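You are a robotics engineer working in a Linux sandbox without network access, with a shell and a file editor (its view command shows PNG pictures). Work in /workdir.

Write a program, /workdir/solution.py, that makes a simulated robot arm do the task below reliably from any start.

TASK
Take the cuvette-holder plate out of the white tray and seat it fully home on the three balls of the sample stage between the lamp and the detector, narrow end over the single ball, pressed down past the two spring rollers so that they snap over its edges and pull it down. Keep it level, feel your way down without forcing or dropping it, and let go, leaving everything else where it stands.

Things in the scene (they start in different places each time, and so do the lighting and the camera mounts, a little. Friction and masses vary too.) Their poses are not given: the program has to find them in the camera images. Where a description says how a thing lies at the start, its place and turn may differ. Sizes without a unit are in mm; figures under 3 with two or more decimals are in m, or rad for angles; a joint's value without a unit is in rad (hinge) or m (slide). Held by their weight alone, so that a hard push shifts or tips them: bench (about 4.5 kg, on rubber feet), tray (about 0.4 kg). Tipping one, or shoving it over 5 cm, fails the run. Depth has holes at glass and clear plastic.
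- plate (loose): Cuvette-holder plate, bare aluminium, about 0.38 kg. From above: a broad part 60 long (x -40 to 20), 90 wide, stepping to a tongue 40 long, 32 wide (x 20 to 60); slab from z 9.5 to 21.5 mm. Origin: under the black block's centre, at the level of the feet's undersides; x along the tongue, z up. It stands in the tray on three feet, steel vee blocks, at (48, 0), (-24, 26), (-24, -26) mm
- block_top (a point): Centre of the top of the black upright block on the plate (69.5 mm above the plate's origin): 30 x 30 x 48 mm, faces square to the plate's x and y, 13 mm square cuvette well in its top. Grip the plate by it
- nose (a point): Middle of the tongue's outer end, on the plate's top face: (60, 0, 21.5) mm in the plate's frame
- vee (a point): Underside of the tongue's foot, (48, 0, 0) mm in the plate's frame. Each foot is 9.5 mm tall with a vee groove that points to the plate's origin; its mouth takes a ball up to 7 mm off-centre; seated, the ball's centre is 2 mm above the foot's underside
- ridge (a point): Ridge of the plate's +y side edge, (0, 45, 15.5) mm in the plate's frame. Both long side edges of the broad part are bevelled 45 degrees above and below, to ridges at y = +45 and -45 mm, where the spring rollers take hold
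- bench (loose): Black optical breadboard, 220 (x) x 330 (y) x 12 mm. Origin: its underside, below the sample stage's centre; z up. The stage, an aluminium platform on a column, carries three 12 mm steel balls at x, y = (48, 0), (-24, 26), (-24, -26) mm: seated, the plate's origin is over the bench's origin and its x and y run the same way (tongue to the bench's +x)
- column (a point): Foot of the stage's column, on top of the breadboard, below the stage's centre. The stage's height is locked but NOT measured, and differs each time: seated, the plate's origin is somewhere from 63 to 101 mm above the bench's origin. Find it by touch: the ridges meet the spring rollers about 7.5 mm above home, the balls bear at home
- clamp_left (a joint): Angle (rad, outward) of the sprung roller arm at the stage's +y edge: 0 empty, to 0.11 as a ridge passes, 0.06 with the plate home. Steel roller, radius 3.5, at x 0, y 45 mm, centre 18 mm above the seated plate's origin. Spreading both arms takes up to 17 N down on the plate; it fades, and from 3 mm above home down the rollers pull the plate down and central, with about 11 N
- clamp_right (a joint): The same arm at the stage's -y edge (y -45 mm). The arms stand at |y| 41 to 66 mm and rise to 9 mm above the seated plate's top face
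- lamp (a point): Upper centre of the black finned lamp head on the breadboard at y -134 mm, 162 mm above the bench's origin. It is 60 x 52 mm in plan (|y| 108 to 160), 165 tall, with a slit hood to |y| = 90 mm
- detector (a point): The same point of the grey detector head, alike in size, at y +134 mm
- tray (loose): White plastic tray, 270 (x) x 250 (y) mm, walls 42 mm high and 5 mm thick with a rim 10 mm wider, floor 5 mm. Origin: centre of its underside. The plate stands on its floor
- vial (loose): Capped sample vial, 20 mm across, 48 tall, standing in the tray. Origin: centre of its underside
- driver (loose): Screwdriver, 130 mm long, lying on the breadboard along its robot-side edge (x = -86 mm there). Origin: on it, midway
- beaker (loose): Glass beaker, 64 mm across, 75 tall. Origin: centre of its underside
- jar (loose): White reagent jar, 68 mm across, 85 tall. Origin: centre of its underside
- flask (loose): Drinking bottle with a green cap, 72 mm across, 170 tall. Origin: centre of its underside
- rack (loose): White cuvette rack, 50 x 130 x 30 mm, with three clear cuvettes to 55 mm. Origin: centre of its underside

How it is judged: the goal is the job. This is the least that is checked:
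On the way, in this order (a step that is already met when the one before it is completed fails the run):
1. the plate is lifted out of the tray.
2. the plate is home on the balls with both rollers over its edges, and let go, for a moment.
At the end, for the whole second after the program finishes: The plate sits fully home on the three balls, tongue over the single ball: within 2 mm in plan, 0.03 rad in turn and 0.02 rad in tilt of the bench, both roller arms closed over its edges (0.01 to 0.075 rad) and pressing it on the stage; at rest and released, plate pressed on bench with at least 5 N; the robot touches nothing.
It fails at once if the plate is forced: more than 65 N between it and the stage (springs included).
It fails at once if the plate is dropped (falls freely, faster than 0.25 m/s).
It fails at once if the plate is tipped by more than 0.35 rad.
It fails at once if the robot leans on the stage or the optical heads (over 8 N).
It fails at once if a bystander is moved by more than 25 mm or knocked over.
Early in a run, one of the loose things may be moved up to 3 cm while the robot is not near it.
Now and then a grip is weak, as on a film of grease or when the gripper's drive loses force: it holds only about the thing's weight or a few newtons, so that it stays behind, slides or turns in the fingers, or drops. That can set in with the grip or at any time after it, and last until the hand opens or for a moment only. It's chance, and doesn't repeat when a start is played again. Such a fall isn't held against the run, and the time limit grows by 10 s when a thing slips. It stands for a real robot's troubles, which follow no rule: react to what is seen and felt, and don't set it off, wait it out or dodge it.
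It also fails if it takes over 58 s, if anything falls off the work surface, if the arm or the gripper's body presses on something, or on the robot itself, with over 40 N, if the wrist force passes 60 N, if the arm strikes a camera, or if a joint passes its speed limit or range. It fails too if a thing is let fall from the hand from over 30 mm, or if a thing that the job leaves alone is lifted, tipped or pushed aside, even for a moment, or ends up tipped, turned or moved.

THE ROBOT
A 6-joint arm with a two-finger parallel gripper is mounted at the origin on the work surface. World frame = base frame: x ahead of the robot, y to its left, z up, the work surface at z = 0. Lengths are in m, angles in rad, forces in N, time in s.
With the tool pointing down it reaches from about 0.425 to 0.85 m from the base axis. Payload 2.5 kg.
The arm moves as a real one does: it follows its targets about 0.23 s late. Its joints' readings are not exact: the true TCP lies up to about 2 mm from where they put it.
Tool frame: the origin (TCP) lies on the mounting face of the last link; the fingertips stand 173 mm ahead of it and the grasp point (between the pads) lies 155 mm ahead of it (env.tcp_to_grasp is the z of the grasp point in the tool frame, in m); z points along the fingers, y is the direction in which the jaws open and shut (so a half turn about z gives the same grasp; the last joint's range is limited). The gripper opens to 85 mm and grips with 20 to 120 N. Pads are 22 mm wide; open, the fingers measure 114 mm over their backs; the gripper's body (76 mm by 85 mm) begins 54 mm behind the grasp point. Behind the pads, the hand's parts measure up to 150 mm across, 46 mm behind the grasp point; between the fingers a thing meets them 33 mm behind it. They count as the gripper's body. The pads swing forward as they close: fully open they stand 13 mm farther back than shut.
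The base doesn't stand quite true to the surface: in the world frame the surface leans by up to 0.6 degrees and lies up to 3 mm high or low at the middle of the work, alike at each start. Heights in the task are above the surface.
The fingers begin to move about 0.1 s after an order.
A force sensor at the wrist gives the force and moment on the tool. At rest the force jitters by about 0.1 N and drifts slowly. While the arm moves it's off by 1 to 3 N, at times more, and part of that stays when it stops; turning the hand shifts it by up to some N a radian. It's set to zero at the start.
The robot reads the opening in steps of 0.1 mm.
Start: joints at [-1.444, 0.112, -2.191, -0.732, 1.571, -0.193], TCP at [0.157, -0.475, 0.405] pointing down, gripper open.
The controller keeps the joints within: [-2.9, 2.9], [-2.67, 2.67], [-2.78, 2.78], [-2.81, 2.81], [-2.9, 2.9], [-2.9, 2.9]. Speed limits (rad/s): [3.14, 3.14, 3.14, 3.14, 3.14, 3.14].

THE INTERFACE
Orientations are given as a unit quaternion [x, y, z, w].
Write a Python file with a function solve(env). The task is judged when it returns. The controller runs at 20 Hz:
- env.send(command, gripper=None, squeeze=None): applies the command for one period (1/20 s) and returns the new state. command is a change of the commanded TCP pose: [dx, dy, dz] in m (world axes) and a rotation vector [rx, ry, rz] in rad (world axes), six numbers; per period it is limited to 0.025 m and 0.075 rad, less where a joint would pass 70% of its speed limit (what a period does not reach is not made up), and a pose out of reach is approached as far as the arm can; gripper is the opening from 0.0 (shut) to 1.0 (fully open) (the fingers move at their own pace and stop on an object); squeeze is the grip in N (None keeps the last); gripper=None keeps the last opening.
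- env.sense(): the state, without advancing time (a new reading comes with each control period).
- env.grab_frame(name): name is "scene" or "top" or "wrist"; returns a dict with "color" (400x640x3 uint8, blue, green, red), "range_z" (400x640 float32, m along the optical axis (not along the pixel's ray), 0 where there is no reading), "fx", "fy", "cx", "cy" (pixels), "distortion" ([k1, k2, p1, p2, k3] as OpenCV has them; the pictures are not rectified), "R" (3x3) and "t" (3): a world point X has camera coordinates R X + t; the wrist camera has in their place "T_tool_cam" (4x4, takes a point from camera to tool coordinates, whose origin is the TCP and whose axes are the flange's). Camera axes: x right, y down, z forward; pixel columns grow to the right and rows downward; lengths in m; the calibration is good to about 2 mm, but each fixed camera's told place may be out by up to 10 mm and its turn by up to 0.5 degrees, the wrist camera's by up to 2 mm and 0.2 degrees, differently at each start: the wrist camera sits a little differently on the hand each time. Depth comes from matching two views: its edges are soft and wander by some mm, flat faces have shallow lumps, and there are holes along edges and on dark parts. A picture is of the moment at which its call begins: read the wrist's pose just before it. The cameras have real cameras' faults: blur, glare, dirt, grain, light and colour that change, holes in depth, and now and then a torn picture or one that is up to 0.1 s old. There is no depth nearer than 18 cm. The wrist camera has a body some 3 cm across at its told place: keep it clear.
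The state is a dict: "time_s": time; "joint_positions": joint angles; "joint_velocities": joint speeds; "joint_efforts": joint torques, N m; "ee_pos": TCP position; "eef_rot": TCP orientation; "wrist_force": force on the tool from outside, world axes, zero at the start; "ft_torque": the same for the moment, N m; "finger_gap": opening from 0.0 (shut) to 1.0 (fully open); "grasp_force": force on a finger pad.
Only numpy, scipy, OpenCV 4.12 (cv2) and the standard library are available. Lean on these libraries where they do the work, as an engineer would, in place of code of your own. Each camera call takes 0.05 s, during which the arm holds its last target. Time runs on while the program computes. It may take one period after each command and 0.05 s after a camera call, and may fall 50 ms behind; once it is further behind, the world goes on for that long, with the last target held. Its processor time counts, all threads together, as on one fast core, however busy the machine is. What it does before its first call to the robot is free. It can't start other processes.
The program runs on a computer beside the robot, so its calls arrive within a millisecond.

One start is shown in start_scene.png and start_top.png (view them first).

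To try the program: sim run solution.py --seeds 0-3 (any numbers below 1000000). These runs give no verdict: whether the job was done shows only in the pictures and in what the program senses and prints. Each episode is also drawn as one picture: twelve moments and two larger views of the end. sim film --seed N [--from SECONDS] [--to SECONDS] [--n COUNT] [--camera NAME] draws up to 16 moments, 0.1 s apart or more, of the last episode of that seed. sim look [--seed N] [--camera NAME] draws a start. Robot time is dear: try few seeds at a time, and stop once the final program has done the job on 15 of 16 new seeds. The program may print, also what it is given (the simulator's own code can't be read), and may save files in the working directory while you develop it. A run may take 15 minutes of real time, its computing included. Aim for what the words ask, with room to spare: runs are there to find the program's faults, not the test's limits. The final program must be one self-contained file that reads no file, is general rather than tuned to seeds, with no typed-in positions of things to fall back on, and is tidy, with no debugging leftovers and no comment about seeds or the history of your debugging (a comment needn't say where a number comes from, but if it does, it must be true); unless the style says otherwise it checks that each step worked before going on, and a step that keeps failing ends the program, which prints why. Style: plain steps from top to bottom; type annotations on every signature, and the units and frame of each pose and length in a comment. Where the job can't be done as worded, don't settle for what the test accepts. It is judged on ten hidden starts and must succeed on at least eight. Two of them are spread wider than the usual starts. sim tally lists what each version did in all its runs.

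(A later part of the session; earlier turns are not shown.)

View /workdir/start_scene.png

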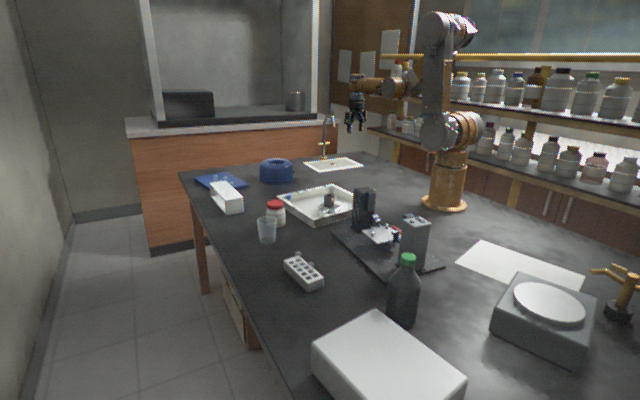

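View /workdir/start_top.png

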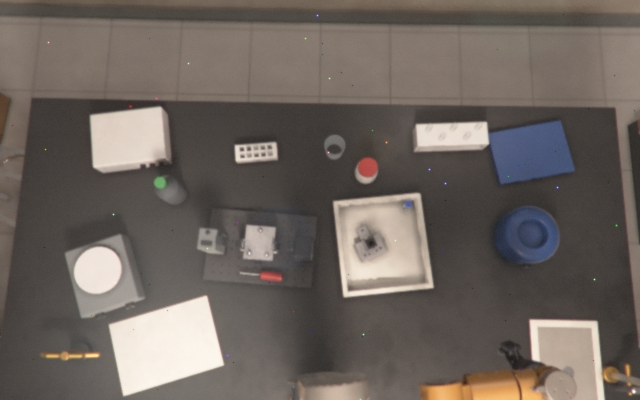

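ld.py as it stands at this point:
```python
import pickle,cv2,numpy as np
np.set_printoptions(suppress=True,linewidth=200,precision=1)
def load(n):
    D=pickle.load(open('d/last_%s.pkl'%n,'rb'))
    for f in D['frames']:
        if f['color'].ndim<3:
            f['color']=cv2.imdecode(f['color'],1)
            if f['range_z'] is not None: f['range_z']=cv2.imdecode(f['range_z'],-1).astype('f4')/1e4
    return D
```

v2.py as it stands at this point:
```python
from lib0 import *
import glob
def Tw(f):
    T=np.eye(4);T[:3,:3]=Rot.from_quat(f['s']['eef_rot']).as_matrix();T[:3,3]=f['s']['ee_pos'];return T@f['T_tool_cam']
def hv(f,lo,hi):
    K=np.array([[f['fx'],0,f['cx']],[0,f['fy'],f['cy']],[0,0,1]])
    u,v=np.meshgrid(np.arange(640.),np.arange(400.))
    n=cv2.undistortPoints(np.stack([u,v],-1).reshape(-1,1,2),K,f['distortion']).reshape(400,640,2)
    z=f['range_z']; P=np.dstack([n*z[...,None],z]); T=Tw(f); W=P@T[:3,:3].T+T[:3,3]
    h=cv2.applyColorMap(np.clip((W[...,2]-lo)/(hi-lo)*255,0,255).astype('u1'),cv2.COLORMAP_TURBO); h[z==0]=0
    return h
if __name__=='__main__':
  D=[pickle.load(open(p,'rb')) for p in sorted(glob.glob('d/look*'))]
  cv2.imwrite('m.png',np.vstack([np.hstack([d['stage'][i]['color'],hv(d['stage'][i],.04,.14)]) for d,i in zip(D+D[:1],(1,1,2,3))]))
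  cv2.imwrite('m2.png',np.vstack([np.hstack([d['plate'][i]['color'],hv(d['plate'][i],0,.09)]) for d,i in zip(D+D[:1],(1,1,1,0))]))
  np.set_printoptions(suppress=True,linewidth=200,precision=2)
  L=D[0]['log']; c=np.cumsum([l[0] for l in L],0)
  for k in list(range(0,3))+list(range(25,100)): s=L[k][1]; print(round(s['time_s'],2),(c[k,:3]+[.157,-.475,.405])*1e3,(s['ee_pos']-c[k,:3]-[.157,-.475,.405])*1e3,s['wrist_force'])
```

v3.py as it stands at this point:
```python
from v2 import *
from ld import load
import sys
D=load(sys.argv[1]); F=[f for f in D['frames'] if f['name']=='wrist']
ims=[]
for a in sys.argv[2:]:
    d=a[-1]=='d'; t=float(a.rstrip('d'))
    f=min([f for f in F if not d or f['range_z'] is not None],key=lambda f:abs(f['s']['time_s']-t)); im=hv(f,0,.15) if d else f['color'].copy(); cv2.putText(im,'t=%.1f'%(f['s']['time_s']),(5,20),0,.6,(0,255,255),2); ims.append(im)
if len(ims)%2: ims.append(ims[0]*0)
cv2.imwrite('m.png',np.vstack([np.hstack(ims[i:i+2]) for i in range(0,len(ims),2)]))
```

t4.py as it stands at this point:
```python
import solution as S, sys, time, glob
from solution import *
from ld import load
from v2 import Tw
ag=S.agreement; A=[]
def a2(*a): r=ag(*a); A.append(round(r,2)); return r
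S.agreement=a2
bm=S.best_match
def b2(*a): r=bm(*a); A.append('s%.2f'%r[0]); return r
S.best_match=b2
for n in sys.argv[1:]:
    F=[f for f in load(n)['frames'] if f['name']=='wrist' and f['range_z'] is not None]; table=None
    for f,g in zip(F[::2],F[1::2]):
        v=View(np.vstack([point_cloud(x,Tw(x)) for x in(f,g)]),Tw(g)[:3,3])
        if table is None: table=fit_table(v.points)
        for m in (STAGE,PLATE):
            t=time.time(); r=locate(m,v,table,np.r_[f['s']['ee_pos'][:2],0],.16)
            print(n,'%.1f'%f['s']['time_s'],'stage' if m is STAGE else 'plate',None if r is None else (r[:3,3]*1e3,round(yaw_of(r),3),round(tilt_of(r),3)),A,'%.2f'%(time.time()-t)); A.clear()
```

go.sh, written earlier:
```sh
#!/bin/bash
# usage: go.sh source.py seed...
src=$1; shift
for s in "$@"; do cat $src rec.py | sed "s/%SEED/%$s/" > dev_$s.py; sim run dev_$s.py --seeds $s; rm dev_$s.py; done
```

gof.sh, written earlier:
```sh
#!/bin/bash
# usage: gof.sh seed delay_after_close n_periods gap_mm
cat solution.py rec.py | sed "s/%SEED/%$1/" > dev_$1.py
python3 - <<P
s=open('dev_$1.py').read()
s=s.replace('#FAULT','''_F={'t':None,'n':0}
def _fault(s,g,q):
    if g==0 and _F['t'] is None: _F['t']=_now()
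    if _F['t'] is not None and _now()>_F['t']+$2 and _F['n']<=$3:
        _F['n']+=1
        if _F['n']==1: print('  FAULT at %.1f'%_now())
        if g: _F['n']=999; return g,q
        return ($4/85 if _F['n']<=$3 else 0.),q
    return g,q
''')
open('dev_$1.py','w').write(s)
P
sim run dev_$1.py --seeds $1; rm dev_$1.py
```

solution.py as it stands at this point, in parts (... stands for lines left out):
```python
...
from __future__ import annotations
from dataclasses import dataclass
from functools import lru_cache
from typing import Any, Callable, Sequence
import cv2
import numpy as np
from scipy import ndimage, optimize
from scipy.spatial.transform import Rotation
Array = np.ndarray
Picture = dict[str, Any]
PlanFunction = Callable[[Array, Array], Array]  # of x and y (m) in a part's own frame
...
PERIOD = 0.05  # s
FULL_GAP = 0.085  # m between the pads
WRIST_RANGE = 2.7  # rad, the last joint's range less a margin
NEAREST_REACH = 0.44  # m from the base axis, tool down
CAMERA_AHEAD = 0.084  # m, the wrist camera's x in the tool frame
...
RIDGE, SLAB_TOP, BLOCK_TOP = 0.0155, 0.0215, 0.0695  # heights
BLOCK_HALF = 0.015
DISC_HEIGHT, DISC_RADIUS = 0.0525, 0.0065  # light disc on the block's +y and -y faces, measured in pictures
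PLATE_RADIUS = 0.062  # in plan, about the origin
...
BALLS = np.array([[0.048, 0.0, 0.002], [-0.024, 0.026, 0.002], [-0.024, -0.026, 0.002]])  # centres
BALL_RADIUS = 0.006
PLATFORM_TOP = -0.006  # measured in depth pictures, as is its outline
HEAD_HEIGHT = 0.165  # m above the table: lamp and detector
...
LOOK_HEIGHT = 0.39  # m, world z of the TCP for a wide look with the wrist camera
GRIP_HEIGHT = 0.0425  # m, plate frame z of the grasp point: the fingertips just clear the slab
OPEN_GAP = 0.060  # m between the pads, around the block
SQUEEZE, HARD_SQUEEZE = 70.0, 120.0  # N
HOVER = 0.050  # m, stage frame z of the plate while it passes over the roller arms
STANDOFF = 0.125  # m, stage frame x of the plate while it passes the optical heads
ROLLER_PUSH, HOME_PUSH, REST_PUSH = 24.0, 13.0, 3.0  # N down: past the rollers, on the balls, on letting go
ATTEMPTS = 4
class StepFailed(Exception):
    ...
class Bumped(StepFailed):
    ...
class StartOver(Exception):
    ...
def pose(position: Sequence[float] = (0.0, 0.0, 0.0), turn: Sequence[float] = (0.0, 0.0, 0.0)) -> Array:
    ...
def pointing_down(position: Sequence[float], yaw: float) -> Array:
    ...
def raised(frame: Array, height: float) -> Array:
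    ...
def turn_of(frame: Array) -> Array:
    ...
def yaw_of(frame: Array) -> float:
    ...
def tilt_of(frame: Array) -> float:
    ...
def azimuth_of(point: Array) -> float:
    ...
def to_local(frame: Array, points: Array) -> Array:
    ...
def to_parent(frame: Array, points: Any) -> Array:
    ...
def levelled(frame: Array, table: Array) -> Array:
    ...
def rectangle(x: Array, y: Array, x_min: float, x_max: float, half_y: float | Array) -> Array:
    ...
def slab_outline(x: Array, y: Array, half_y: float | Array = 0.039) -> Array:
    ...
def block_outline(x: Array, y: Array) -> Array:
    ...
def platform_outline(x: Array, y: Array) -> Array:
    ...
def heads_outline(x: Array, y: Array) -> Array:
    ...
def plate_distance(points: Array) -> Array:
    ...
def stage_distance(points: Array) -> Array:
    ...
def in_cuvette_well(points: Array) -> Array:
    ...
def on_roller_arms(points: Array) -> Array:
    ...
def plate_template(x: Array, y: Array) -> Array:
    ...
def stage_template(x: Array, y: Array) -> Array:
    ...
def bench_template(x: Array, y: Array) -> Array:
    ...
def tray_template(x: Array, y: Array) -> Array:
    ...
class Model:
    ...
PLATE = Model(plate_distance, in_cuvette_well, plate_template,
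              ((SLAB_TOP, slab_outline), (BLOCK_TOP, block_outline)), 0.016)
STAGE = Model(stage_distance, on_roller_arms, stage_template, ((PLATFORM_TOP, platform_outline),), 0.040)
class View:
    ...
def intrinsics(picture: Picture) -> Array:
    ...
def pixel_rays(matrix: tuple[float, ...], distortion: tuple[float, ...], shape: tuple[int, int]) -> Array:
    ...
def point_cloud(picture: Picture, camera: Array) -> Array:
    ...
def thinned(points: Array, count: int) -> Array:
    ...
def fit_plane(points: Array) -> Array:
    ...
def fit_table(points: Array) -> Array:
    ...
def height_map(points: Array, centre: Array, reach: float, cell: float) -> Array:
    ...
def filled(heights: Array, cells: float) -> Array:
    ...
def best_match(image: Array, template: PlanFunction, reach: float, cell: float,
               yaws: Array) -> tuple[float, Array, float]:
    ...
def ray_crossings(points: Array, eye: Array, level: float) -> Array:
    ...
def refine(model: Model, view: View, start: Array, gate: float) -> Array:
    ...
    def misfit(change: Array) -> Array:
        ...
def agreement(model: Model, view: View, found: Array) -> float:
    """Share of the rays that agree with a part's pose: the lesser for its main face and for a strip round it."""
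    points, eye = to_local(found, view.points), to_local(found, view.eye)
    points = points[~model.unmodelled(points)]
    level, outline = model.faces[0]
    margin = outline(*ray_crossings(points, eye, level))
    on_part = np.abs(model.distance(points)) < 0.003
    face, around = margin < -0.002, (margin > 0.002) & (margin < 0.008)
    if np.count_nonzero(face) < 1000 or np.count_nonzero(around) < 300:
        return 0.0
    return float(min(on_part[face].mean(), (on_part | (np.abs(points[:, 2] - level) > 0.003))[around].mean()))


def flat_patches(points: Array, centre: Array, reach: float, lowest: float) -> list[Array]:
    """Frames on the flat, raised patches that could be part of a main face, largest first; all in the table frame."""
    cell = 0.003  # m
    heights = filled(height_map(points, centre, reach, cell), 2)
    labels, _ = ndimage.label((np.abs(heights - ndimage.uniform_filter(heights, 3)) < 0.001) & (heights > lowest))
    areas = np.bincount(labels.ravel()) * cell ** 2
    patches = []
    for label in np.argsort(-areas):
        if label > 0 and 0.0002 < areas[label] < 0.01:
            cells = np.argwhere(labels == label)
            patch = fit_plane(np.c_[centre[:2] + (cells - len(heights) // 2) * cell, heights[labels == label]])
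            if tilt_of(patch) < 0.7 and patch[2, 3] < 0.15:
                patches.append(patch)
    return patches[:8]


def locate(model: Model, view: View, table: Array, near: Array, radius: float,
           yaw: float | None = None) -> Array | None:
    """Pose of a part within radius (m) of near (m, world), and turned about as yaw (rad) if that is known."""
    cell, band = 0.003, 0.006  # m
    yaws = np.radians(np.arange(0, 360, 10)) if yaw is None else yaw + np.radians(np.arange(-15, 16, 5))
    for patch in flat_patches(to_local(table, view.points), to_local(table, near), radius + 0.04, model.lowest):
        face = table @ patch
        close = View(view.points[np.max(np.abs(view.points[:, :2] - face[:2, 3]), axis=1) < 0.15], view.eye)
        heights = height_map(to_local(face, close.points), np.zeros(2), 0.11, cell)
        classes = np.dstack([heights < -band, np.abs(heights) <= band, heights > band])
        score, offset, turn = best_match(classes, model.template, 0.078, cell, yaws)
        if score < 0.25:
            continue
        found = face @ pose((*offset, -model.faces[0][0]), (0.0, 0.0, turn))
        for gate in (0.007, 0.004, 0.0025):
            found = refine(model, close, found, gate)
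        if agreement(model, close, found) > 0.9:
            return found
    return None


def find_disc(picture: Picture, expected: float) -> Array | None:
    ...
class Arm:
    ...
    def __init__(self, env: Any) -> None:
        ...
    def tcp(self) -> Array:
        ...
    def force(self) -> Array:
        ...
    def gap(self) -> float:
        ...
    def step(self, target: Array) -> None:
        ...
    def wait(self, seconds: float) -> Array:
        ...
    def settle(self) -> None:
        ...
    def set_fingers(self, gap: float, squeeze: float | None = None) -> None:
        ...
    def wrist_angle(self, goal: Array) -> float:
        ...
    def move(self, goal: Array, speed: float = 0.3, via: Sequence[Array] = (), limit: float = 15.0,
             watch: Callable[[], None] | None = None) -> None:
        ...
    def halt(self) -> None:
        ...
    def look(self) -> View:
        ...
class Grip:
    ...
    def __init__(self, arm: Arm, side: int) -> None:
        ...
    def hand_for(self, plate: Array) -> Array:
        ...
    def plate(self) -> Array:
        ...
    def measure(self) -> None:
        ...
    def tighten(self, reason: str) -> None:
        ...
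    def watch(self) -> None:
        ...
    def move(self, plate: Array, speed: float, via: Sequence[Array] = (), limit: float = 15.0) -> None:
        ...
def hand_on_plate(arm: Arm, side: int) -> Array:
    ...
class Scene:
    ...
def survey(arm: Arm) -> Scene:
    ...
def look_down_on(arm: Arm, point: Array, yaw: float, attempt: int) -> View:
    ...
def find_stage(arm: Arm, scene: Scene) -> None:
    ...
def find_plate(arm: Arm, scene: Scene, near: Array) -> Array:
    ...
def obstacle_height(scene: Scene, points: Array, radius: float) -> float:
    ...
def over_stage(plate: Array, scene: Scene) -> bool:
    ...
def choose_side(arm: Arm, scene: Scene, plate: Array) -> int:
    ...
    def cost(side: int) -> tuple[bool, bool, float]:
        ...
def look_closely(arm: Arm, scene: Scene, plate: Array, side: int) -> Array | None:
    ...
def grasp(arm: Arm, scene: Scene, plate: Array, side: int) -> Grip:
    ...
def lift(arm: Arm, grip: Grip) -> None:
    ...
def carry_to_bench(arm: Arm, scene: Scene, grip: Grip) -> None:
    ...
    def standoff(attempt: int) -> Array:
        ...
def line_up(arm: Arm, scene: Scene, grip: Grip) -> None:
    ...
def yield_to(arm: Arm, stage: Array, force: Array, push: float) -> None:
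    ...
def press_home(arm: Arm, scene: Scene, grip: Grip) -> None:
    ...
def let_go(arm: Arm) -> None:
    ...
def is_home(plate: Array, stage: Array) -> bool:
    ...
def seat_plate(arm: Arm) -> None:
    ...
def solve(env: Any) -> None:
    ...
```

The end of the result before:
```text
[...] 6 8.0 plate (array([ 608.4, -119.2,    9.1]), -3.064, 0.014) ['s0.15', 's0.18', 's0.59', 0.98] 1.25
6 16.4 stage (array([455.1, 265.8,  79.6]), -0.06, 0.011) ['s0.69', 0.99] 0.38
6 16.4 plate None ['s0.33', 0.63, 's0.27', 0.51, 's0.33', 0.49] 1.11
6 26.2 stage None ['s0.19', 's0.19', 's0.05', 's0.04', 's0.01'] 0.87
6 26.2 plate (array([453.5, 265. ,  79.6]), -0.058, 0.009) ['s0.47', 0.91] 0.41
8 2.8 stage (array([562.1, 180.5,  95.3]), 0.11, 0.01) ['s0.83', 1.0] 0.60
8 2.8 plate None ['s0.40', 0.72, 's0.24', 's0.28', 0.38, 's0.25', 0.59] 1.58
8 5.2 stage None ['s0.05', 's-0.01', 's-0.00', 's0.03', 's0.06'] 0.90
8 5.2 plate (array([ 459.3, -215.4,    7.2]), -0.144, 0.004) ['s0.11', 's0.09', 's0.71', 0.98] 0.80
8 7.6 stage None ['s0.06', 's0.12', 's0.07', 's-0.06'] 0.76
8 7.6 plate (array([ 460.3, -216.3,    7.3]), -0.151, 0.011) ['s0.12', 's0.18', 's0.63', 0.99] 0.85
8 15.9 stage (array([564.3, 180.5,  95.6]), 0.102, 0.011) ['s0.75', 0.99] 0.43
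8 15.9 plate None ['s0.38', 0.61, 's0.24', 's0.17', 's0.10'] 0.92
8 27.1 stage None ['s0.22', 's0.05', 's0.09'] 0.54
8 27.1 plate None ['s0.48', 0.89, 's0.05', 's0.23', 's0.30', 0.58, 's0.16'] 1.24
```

```bash
cd /workdir; cat > t5.py <<'E'
from solution import *
from ld import load
from v2 import Tw
F=[f for f in load(4)['frames'] if f['name']=='wrist' and f['range_z'] is not None]; f=F[-1]
v=View(point_cloud(f,Tw(f)),Tw(f)[:3,3]); T=pose((.4776,.317,.0917),(.011,-.002,0))@pose(turn=(0,0,-.169))
p,e=to_local(T,v.points),to_local(T,v.eye); p=p[~in_cuvette_well(p)]; x,y=ray_crossings(p,e,SLAB_TOP); m=slab_outline(x,y); on=abs(plate_distance(p))<.003
im=np.zeros((400,400,3),'u1'); a=(m>.002)&(m<.008); ok=on|(abs(p[:,2]-SLAB_TOP)>.003)
for k,c in(((m<-.002)&on,(0,120,0)),((m<-.002)&~on,(0,0,255)),(a&ok,(120,0,0)),(a&~ok,(0,255,255))): im[(200-x[k]*2500).astype(int),(200-y[k]*2500).astype(int)]=c
print(on[m<-.002].mean(),ok[a].mean()); cv2.imwrite('m.png',cv2.dilate(im,np.ones((2,2))))
E
python3 t5.py
```

View /workdir/m.png

```text
0.9833562758102866 0.9138257575757576
```

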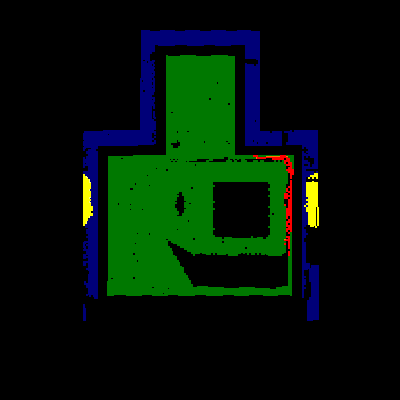

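```bash
cd /workdir; python3 - <<'E'
s=open('solution.py').read()
def rep(a,b):
    global s
    assert s.count(a)==1,a
    s=s.replace(a,b)
rep("(margin > 0.002) & (margin < 0.008)\n    if np","(margin > 0.002) & (margin < 0.008) & ~on_roller_arms(points)\n    if np")
rep("if tilt_of(patch) < 0.7 and patch[2, 3] < 0.15:","if np.ptp(cells, axis=0).max() * cell < 0.135 and tilt_of(patch) < 0.7 and patch[2, 3] < 0.15:")
open('solution.py','w').write(s)
E
./gof.sh 7 4.2 8 33; ./gof.sh 10 2.6 8 33;  ./gof.sh 11 10.6 110 31
```

```text
seed 7: ran (35.87 s, 0.92 s of it while the program computed)
  peaks (forces smoothed over 0.04 s; joint_speed as a share of its limit): {'wrist_N': 14.15, 'joint_speed': 0.29}
  printed:
      2.5 stage [ 511.5 -186.5   64.7] n[-2. -7.] yaw -0.112 [1.0]
      4.7 plate [536.3 286.1  10.9] n[-3. -2.] yaw -1.270 [0.99]
      6.3 plate [536.7 286.4  11. ] n[ 0. -8.] yaw -1.267 [0.98]
      FAULT at 12.6
    Squeezing harder: the grip has lost force.
    Starting over: the plate slipped out of the fingers.
      16.2 plate [659.2 -36.8  10.5] n[142. 176.] yaw -0.301 [0.73, 0.84, 1.0]
      18.2 plate [659.6 -37.1  10.6] n[140. 185.] yaw -0.305 [0.98]
      25.2 stage [ 510.7 -187.5   64.7] n[-6. -6.] yaw -0.115 [0.99]
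      press 28.1-32.3 side 1 sideways -2.0 peakFz 14.5 lat 10.3 end xyz [-1.1 -0.4  1.4] slides -0.5..0.5 seen 45/47
      34.5 plate [ 509.2 -188.1   65. ] n[-7. -3.] yaw -0.119 [0.98]
      rel [-1.4 -0.7  0.3] n[-5.  4.] yaw -0.004
    The plate is home.
      end 34.5
seed 7 drawn, picture: /workdir/pics/film_18_7.png
1 run
seed 10: ran (36.57 s, 1.12 s of it while the program computed)
  peaks (forces smoothed over 0.04 s; joint_speed as a share of its limit): {'wrist_N': 13.6, 'joint_speed': 0.31}
  printed:
      3.6 stage [564.3 165.8  76.4] n[ -3. -14.] yaw -0.141 [1.0]
      5.7 plate [ 445.2 -215.4    6.4] n[ -2. -11.] yaw 0.280 [0.99]
      7.4 plate [ 445.  -216.7    6.4] n[-5. -7.] yaw 0.268 [0.99]
      FAULT at 12.0
    Squeezing harder: the grip has lost force.
    Starting over: the plate slipped out of the fingers.
      15.5 plate [ 443.8 -225.1    5.9] n[ -8. -12.] yaw 0.446 [0.97]
      17.5 plate [ 443.6 -225.7    6.3] n[-5. -7.] yaw 0.444 [0.99]
      25.6 stage [568.2 164.1  76.2] n[ -5. -10.] yaw -0.151 [1.0]
      press 28.5-33.0 side -1 sideways -2.0 peakFz 13.0 lat 9.8 end xyz [-1.1 -1.   0. ] slides 0.0..0.5 seen 46/48
      35.2 plate [567.8 163.6  76.4] n[ -3. -12.] yaw -0.142 [0.99]
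      rel [-0.3 -0.5  0.2] n[-1. -1.] yaw 0.009
    The plate is home.
      end 35.2
seed 10 drawn, picture: /workdir/pics/film_19_10.png
1 run
seed 11: ran (27.62 s, 0.87 s of it while the program computed)
  peaks (forces smoothed over 0.04 s; joint_speed as a share of its limit): {'wrist_N': 15.53, 'joint_speed': 0.43}
  printed:
      3.8 stage [511.2 300.4  75.6] n[ -1. -11.] yaw -0.198 [1.0]
      5.8 plate [454.  -86.8   7.4] n[ 4. -7.] yaw -1.322 [0.98]
      7.9 plate [453.7 -88.4   7.5] n[-5. -4.] yaw -1.313 [0.98]
      15.4 stage [513.5 299.4  75.5] n[ -4. -12.] yaw -0.193 [0.99]
      FAULT at 20.6
    Squeezing harder: the grip has lost force.
      press 18.3-24.0 side 1 sideways -0.5 peakFz 18.4 lat 7.3 end xyz [-1.8 -1.7 -1.3] slides -9.0..0.5 seen 40/40
      26.2 plate [511.9 299.   75.7] n[-8. -7.] yaw -0.192 [0.98]
      rel [-1.5 -0.7  0.2] n[-5. -1.] yaw 0.001
    The plate is home.
      end 26.2
seed 11 drawn, picture: /workdir/pics/film_20_11.png
1 run
```

```bash
cd /workdir; sed -i 's/agreement(model, close, found) > 0.9:/agreement(model, close, found) > 0.92:/' solution.py; ./go.sh solution.py 100 101 102 103 104 105 106 107 | grep -v -e drawn -e '^1 run' -e printed
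```

```text
seed 100: ran (26.62 s, 0.68 s of it while the program computed)
  peaks (forces smoothed over 0.04 s; joint_speed as a share of its limit): {'wrist_N': 14.78, 'joint_speed': 0.48}
      3.3 stage [561.2 126.   85.7] n[-4. -9.] yaw -0.189 [1.0]
      5.2 plate [ 593.  -206.7    5.7] n[-4. -5.] yaw 1.405 [0.99]
      6.8 plate [ 591.6 -207.1    6.5] n[-1. -6.] yaw 1.417 [0.99]
      14.2 stage None []
      15.5 stage [563.3 126.1  86.1] n[ -2. -10.] yaw -0.189 [0.99]
      press 18.4-23.0 side -1 sideways -1.5 peakFz 15.8 lat 8.4 end xyz [ 0.3 -0.7  0.2] slides 0.0..0.5 seen 39/39
      25.3 plate [563.9 125.8  86.1] n[ -5. -16.] yaw -0.183 [0.98]
      rel [ 0.6 -0.2  0. ] n[  9. -11.] yaw 0.006
    The plate is home.
      end 25.3
seed 101: ran (26.87 s, 0.72 s of it while the program computed)
  peaks (forces smoothed over 0.04 s; joint_speed as a share of its limit): {'wrist_N': 13.4, 'joint_speed': 0.41}
      2.8 stage [ 612.4 -197.4   99. ] n[-2. -9.] yaw 0.030 [1.0]
      4.7 plate [573.  151.7   9.5] n[-4. -6.] yaw -2.865 [0.99]
      6.9 plate [573.5 150.7   9.9] n[-6. -8.] yaw -2.853 [0.99]
      15.9 stage [ 614.2 -197.    99. ] n[-4. -8.] yaw 0.032 [1.0]
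      press 18.8-23.3 side -1 sideways -1.0 peakFz 13.9 lat 9.2 end xyz [-0.3 -1.   0.5] slides 0.0..0.5 seen 40/40
      25.5 plate [ 614.1 -197.4   99.2] n[ -5. -13.] yaw 0.032 [0.99]
      rel [-0.  -0.4  0.2] n[-1. -3.] yaw 0.000
    The plate is home.
      end 25.5
seed 102: ran (26.64 s, 0.59 s of it while the program computed)
  peaks (forces smoothed over 0.04 s; joint_speed as a share of its limit): {'wrist_N': 15.33, 'joint_speed': 0.51}
      3.4 stage [459.  224.6  76.3] n[ -3. -12.] yaw -0.082 [1.0]
      5.7 plate [ 374.  -311.8    4.6] n[-5. -9.] yaw -1.721 [0.98]
      7.7 plate [ 374.1 -310.5    4.7] n[-3. -6.] yaw -1.720 [0.99]
      15.6 stage [458.1 225.2  76.2] n[ -4. -11.] yaw -0.087 [1.0]
      press 18.5-23.0 side 1 sideways -1.0 peakFz 14.1 lat 10.2 end xyz [-1.  -0.   0.1] slides 0.0..0.5 seen 37/37
      25.3 plate [456.3 224.8  76.5] n[ -4. -10.] yaw -0.088 [0.99]
      rel [-1.7 -0.6  0.3] n[-3. -1.] yaw -0.001
    The plate is home.
      end 25.3
seed 103: ran (26.59 s, 0.69 s of it while the program computed)
  peaks (forces smoothed over 0.04 s; joint_speed as a share of its limit): {'wrist_N': 13.4, 'joint_speed': 0.41}
      2.7 stage [ 519.9 -289.2   87.7] n[-5. -7.] yaw 0.133 [1.0]
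      4.9 plate [420.4 188.    7.7] n[-10.  -5.] yaw 1.174 [0.98]
      7.3 plate [419.6 189.8   8.3] n[-2. -8.] yaw 1.179 [0.99]
      15.2 stage [ 520.8 -287.5   88. ] n[-2. -8.] yaw 0.139 [0.99]
      press 18.2-23.0 side -1 sideways -0.5 peakFz 14.2 lat 8.3 end xyz [-0.1 -0.7 -0.3] slides 0.0..1.0 seen 38/38
      25.2 plate [ 521.4 -287.9   88.2] n[-4. -9.] yaw 0.140 [0.99]
      rel [ 0.5 -0.5  0.1] n[-1. -2.] yaw 0.001
    The plate is home.
      end 25.2
seed 104: ran (27.22 s, 0.82 s of it while the program computed)
  peaks (forces smoothed over 0.04 s; joint_speed as a share of its limit): {'wrist_N': 13.79, 'joint_speed': 0.44}
      3.8 stage [515.2 296.1 100.9] n[ -4. -10.] yaw -0.156 [1.0]
      5.8 plate [ 477.8 -147.8    6.9] n[-3. -8.] yaw 1.484 [0.98]
      7.7 plate [ 476.8 -147.3    7.4] n[-1. -4.] yaw 1.481 [0.98]
    Squeezing harder: the plate is sliding in the fingers.
      15.9 stage [517.6 295.4 101.4] n[ -0. -12.] yaw -0.155 [1.0]
      press 18.9-23.6 side -1 sideways -1.5 peakFz 14.2 lat 8.9 end xyz [-0.3 -1.3 -0.5] slides 0.0..4.5 seen 38/38
      25.9 plate [517.5 295.2 101.1] n[ -2. -13.] yaw -0.154 [0.99]
      rel [-0.  -0.3 -0.4] n[ 2. -5.] yaw 0.001
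    The plate is home.
      end 25.9
seed 105: ran (27.07 s, 0.57 s of it while the program computed)
  peaks (forces smoothed over 0.04 s; joint_speed as a share of its limit): {'wrist_N': 13.74, 'joint_speed': 0.41}
      3.7 stage [569.1 239.4  92.5] n[ -1. -12.] yaw 0.002 [1.0]
      5.6 plate [ 496.2 -163.8    6.4] n[-6. -7.] yaw -0.746 [0.97]
      8.0 plate [ 495.8 -163.4    7. ] n[-7. -8.] yaw -0.740 [0.99]
      16.0 stage [568.5 239.5  92.6] n[-2. -9.] yaw 0.001 [0.99]
      press 18.9-23.5 side -1 sideways 1.0 peakFz 13.4 lat 10.9 end xyz [-0.8 -0.2 -0.6] slides 0.0..1.0 seen 38/38
      25.7 plate [568.7 239.5  92.7] n[ -4. -12.] yaw 0.010 [0.98]
      rel [ 0.2 -0.1  0.1] n[ 1. -4.] yaw 0.009
    The plate is home.
      end 25.7
seed 106: ran (26.29 s, 0.69 s of it while the program computed)
  peaks (forces smoothed over 0.04 s; joint_speed as a share of its limit): {'wrist_N': 14.56, 'joint_speed': 0.41}
      2.5 stage [ 517.6 -225.1   75.2] n[ -5. -11.] yaw -0.021 [1.0]
      4.7 plate [602.2 277.8  12.4] n[-5. -7.] yaw -2.761 [1.0]
      6.8 plate [601.1 277.   12.2] n[ -0. -13.] yaw -2.756 [0.99]
      15.5 stage [ 518.6 -225.7   74.6] n[-5. -9.] yaw -0.027 [0.99]
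      press 18.4-22.6 side -1 sideways -0.5 peakFz 13.8 lat 11.3 end xyz [-1.2 -1.6 -0. ] slides 0.0..1.0 seen 39/39
      24.9 plate [ 518.4 -226.6   75. ] n[ -7. -10.] yaw -0.011 [0.99]
      rel [-0.1 -0.9  0.4] n[-2. -1.] yaw 0.016
    The plate is home.
      end 24.9
seed 107: ran (26.75 s, 0.75 s of it while the program computed)
  peaks (forces smoothed over 0.04 s; joint_speed as a share of its limit): {'wrist_N': 14.41, 'joint_speed': 0.33}
      3.3 stage [489.8 144.4  81.8] n[ -6. -14.] yaw 0.093 [1.0]
      5.3 plate [ 446.4 -201.1    4.9] n[ -7. -10.] yaw -2.816 [0.99]
      7.0 plate [ 446.1 -201.7    5.4] n[-8. -9.] yaw -2.816 [0.99]
      15.4 stage [488.9 144.   82.3] n[ -0. -12.] yaw 0.090 [0.99]
      press 18.4-23.1 side 1 sideways -0.5 peakFz 13.7 lat 10.9 end xyz [-0.3 -0.7 -0.5] slides 0.0..0.5 seen 39/39
      25.4 plate [488.  143.5  82.1] n[ 0. -7.] yaw 0.087 [0.99]
      rel [-0.9 -0.4 -0.2] n[8. 2.] yaw -0.004
    The plate is home.
      end 25.4
```

```bash
cd /workdir; python3 v3.py 100 14.0 14.0d 15.2 15.2d 25 25d; cp m.png m2.png;  python3 -c "
from ld import *
D=load(104); print([(round(t,1),round(s*1e3,1)) for t,s,v in D['slide']])
print([(round(s['time_s'],1),round(s['grasp_force'])) for c,g,q,s in D['log'][::6] if s['time_s']>9])
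"; python3 t4.py 100 | grep ' 1[345]'; ls pics | grep _104
```

View /workdir/m2.png

```text
[(10.3, np.float64(0.0)), (10.6, np.float64(0.0)), (10.9, np.float64(0.0)), (11.3, np.float64(0.0)), (11.6, np.float64(0.0)), (11.9, np.float64(0.5)), (12.2, np.float64(0.5)), (12.6, np.float64(0.5)), (12.9, np.float64(1.0)), (13.3, np.float64(4.5)), (13.6, np.float64(4.5)), (13.9, np.float64(4.5)), (14.2, np.float64(4.5)), (14.6, np.float64(4.5)), (14.9, np.float64(4.5)), (16.0, np.float64(4.5)), (16.1, np.float64(4.5)), (16.5, np.float64(4.5)), (16.8, np.float64(4.5)), (17.1, np.float64(4.5)), (17.2, np.float64(4.5)), (17.6, np.float64(4.5)), (17.9, np.float64(4.5)), (18.1, np.float64(4.5)), (19.0, np.float64(4.5)), (19.3, np.float64(4.5)), (19.6, np.float64(4.5)), (19.9, np.float64(4.5)), (20.2, np.float64(4.5)), (20.6, np.float64(4.5)), (20.9, np.float64(4.5)), (21.1, np.float64(4.5)), (21.5, np.float64(4.5)), (21.8, np.float64(4.5)), (22.1, np.float64(4.5)), (22.4, np.float64(4.5)), (22.8, np.float64(4.5)), (23.1, np.float64(4.5))]
[(9.0, 0), (9.3, 0), (9.6, 0), (9.9, 0), (10.2, 71), (10.6, 71), (11.0, 71), (11.3, 71), (11.7, 71), (12.0, 71), (12.4, 71), (12.7, 71), (13.1, 75), (13.4, 121), (13.8, 122), (14.1, 122), (14.5, 122), (14.8, 122), (15.2, 122), (15.5, 122), (16.1, 122), (16.4, 122), (16.9, 122), (17.2, 122), (17.6, 122), (17.9, 122), (18.3, 122), (18.6, 122), (18.9, 122), (19.2, 122), (19.6, 122), (20.0, 122), (20.4, 122), (20.7, 122), (21.1, 122), (21.4, 123), (21.8, 123), (22.1, 123), (22.5, 121), (22.9, 123), (23.2, 123), (23.5, 123), (23.8, 0), (24.1, 0), (24.4, 0), (24.7, 0), (25.0, 0), (25.3, 0), (25.6, 0)]
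100 14.0 stage (array([563.6, 126.2,  86.3]), -0.189, 0.009) ['s0.77', 0.99] 0.81
100 14.0 plate None ['s0.40', 0.58, 's0.21'] 1.06
100 15.2 stage (array([563.3, 126. ,  86.1]), -0.188, 0.01) ['s0.83', 0.99] 0.84
100 15.2 plate None ['s0.18', 's0.16'] 0.49
film_25_104.png
```

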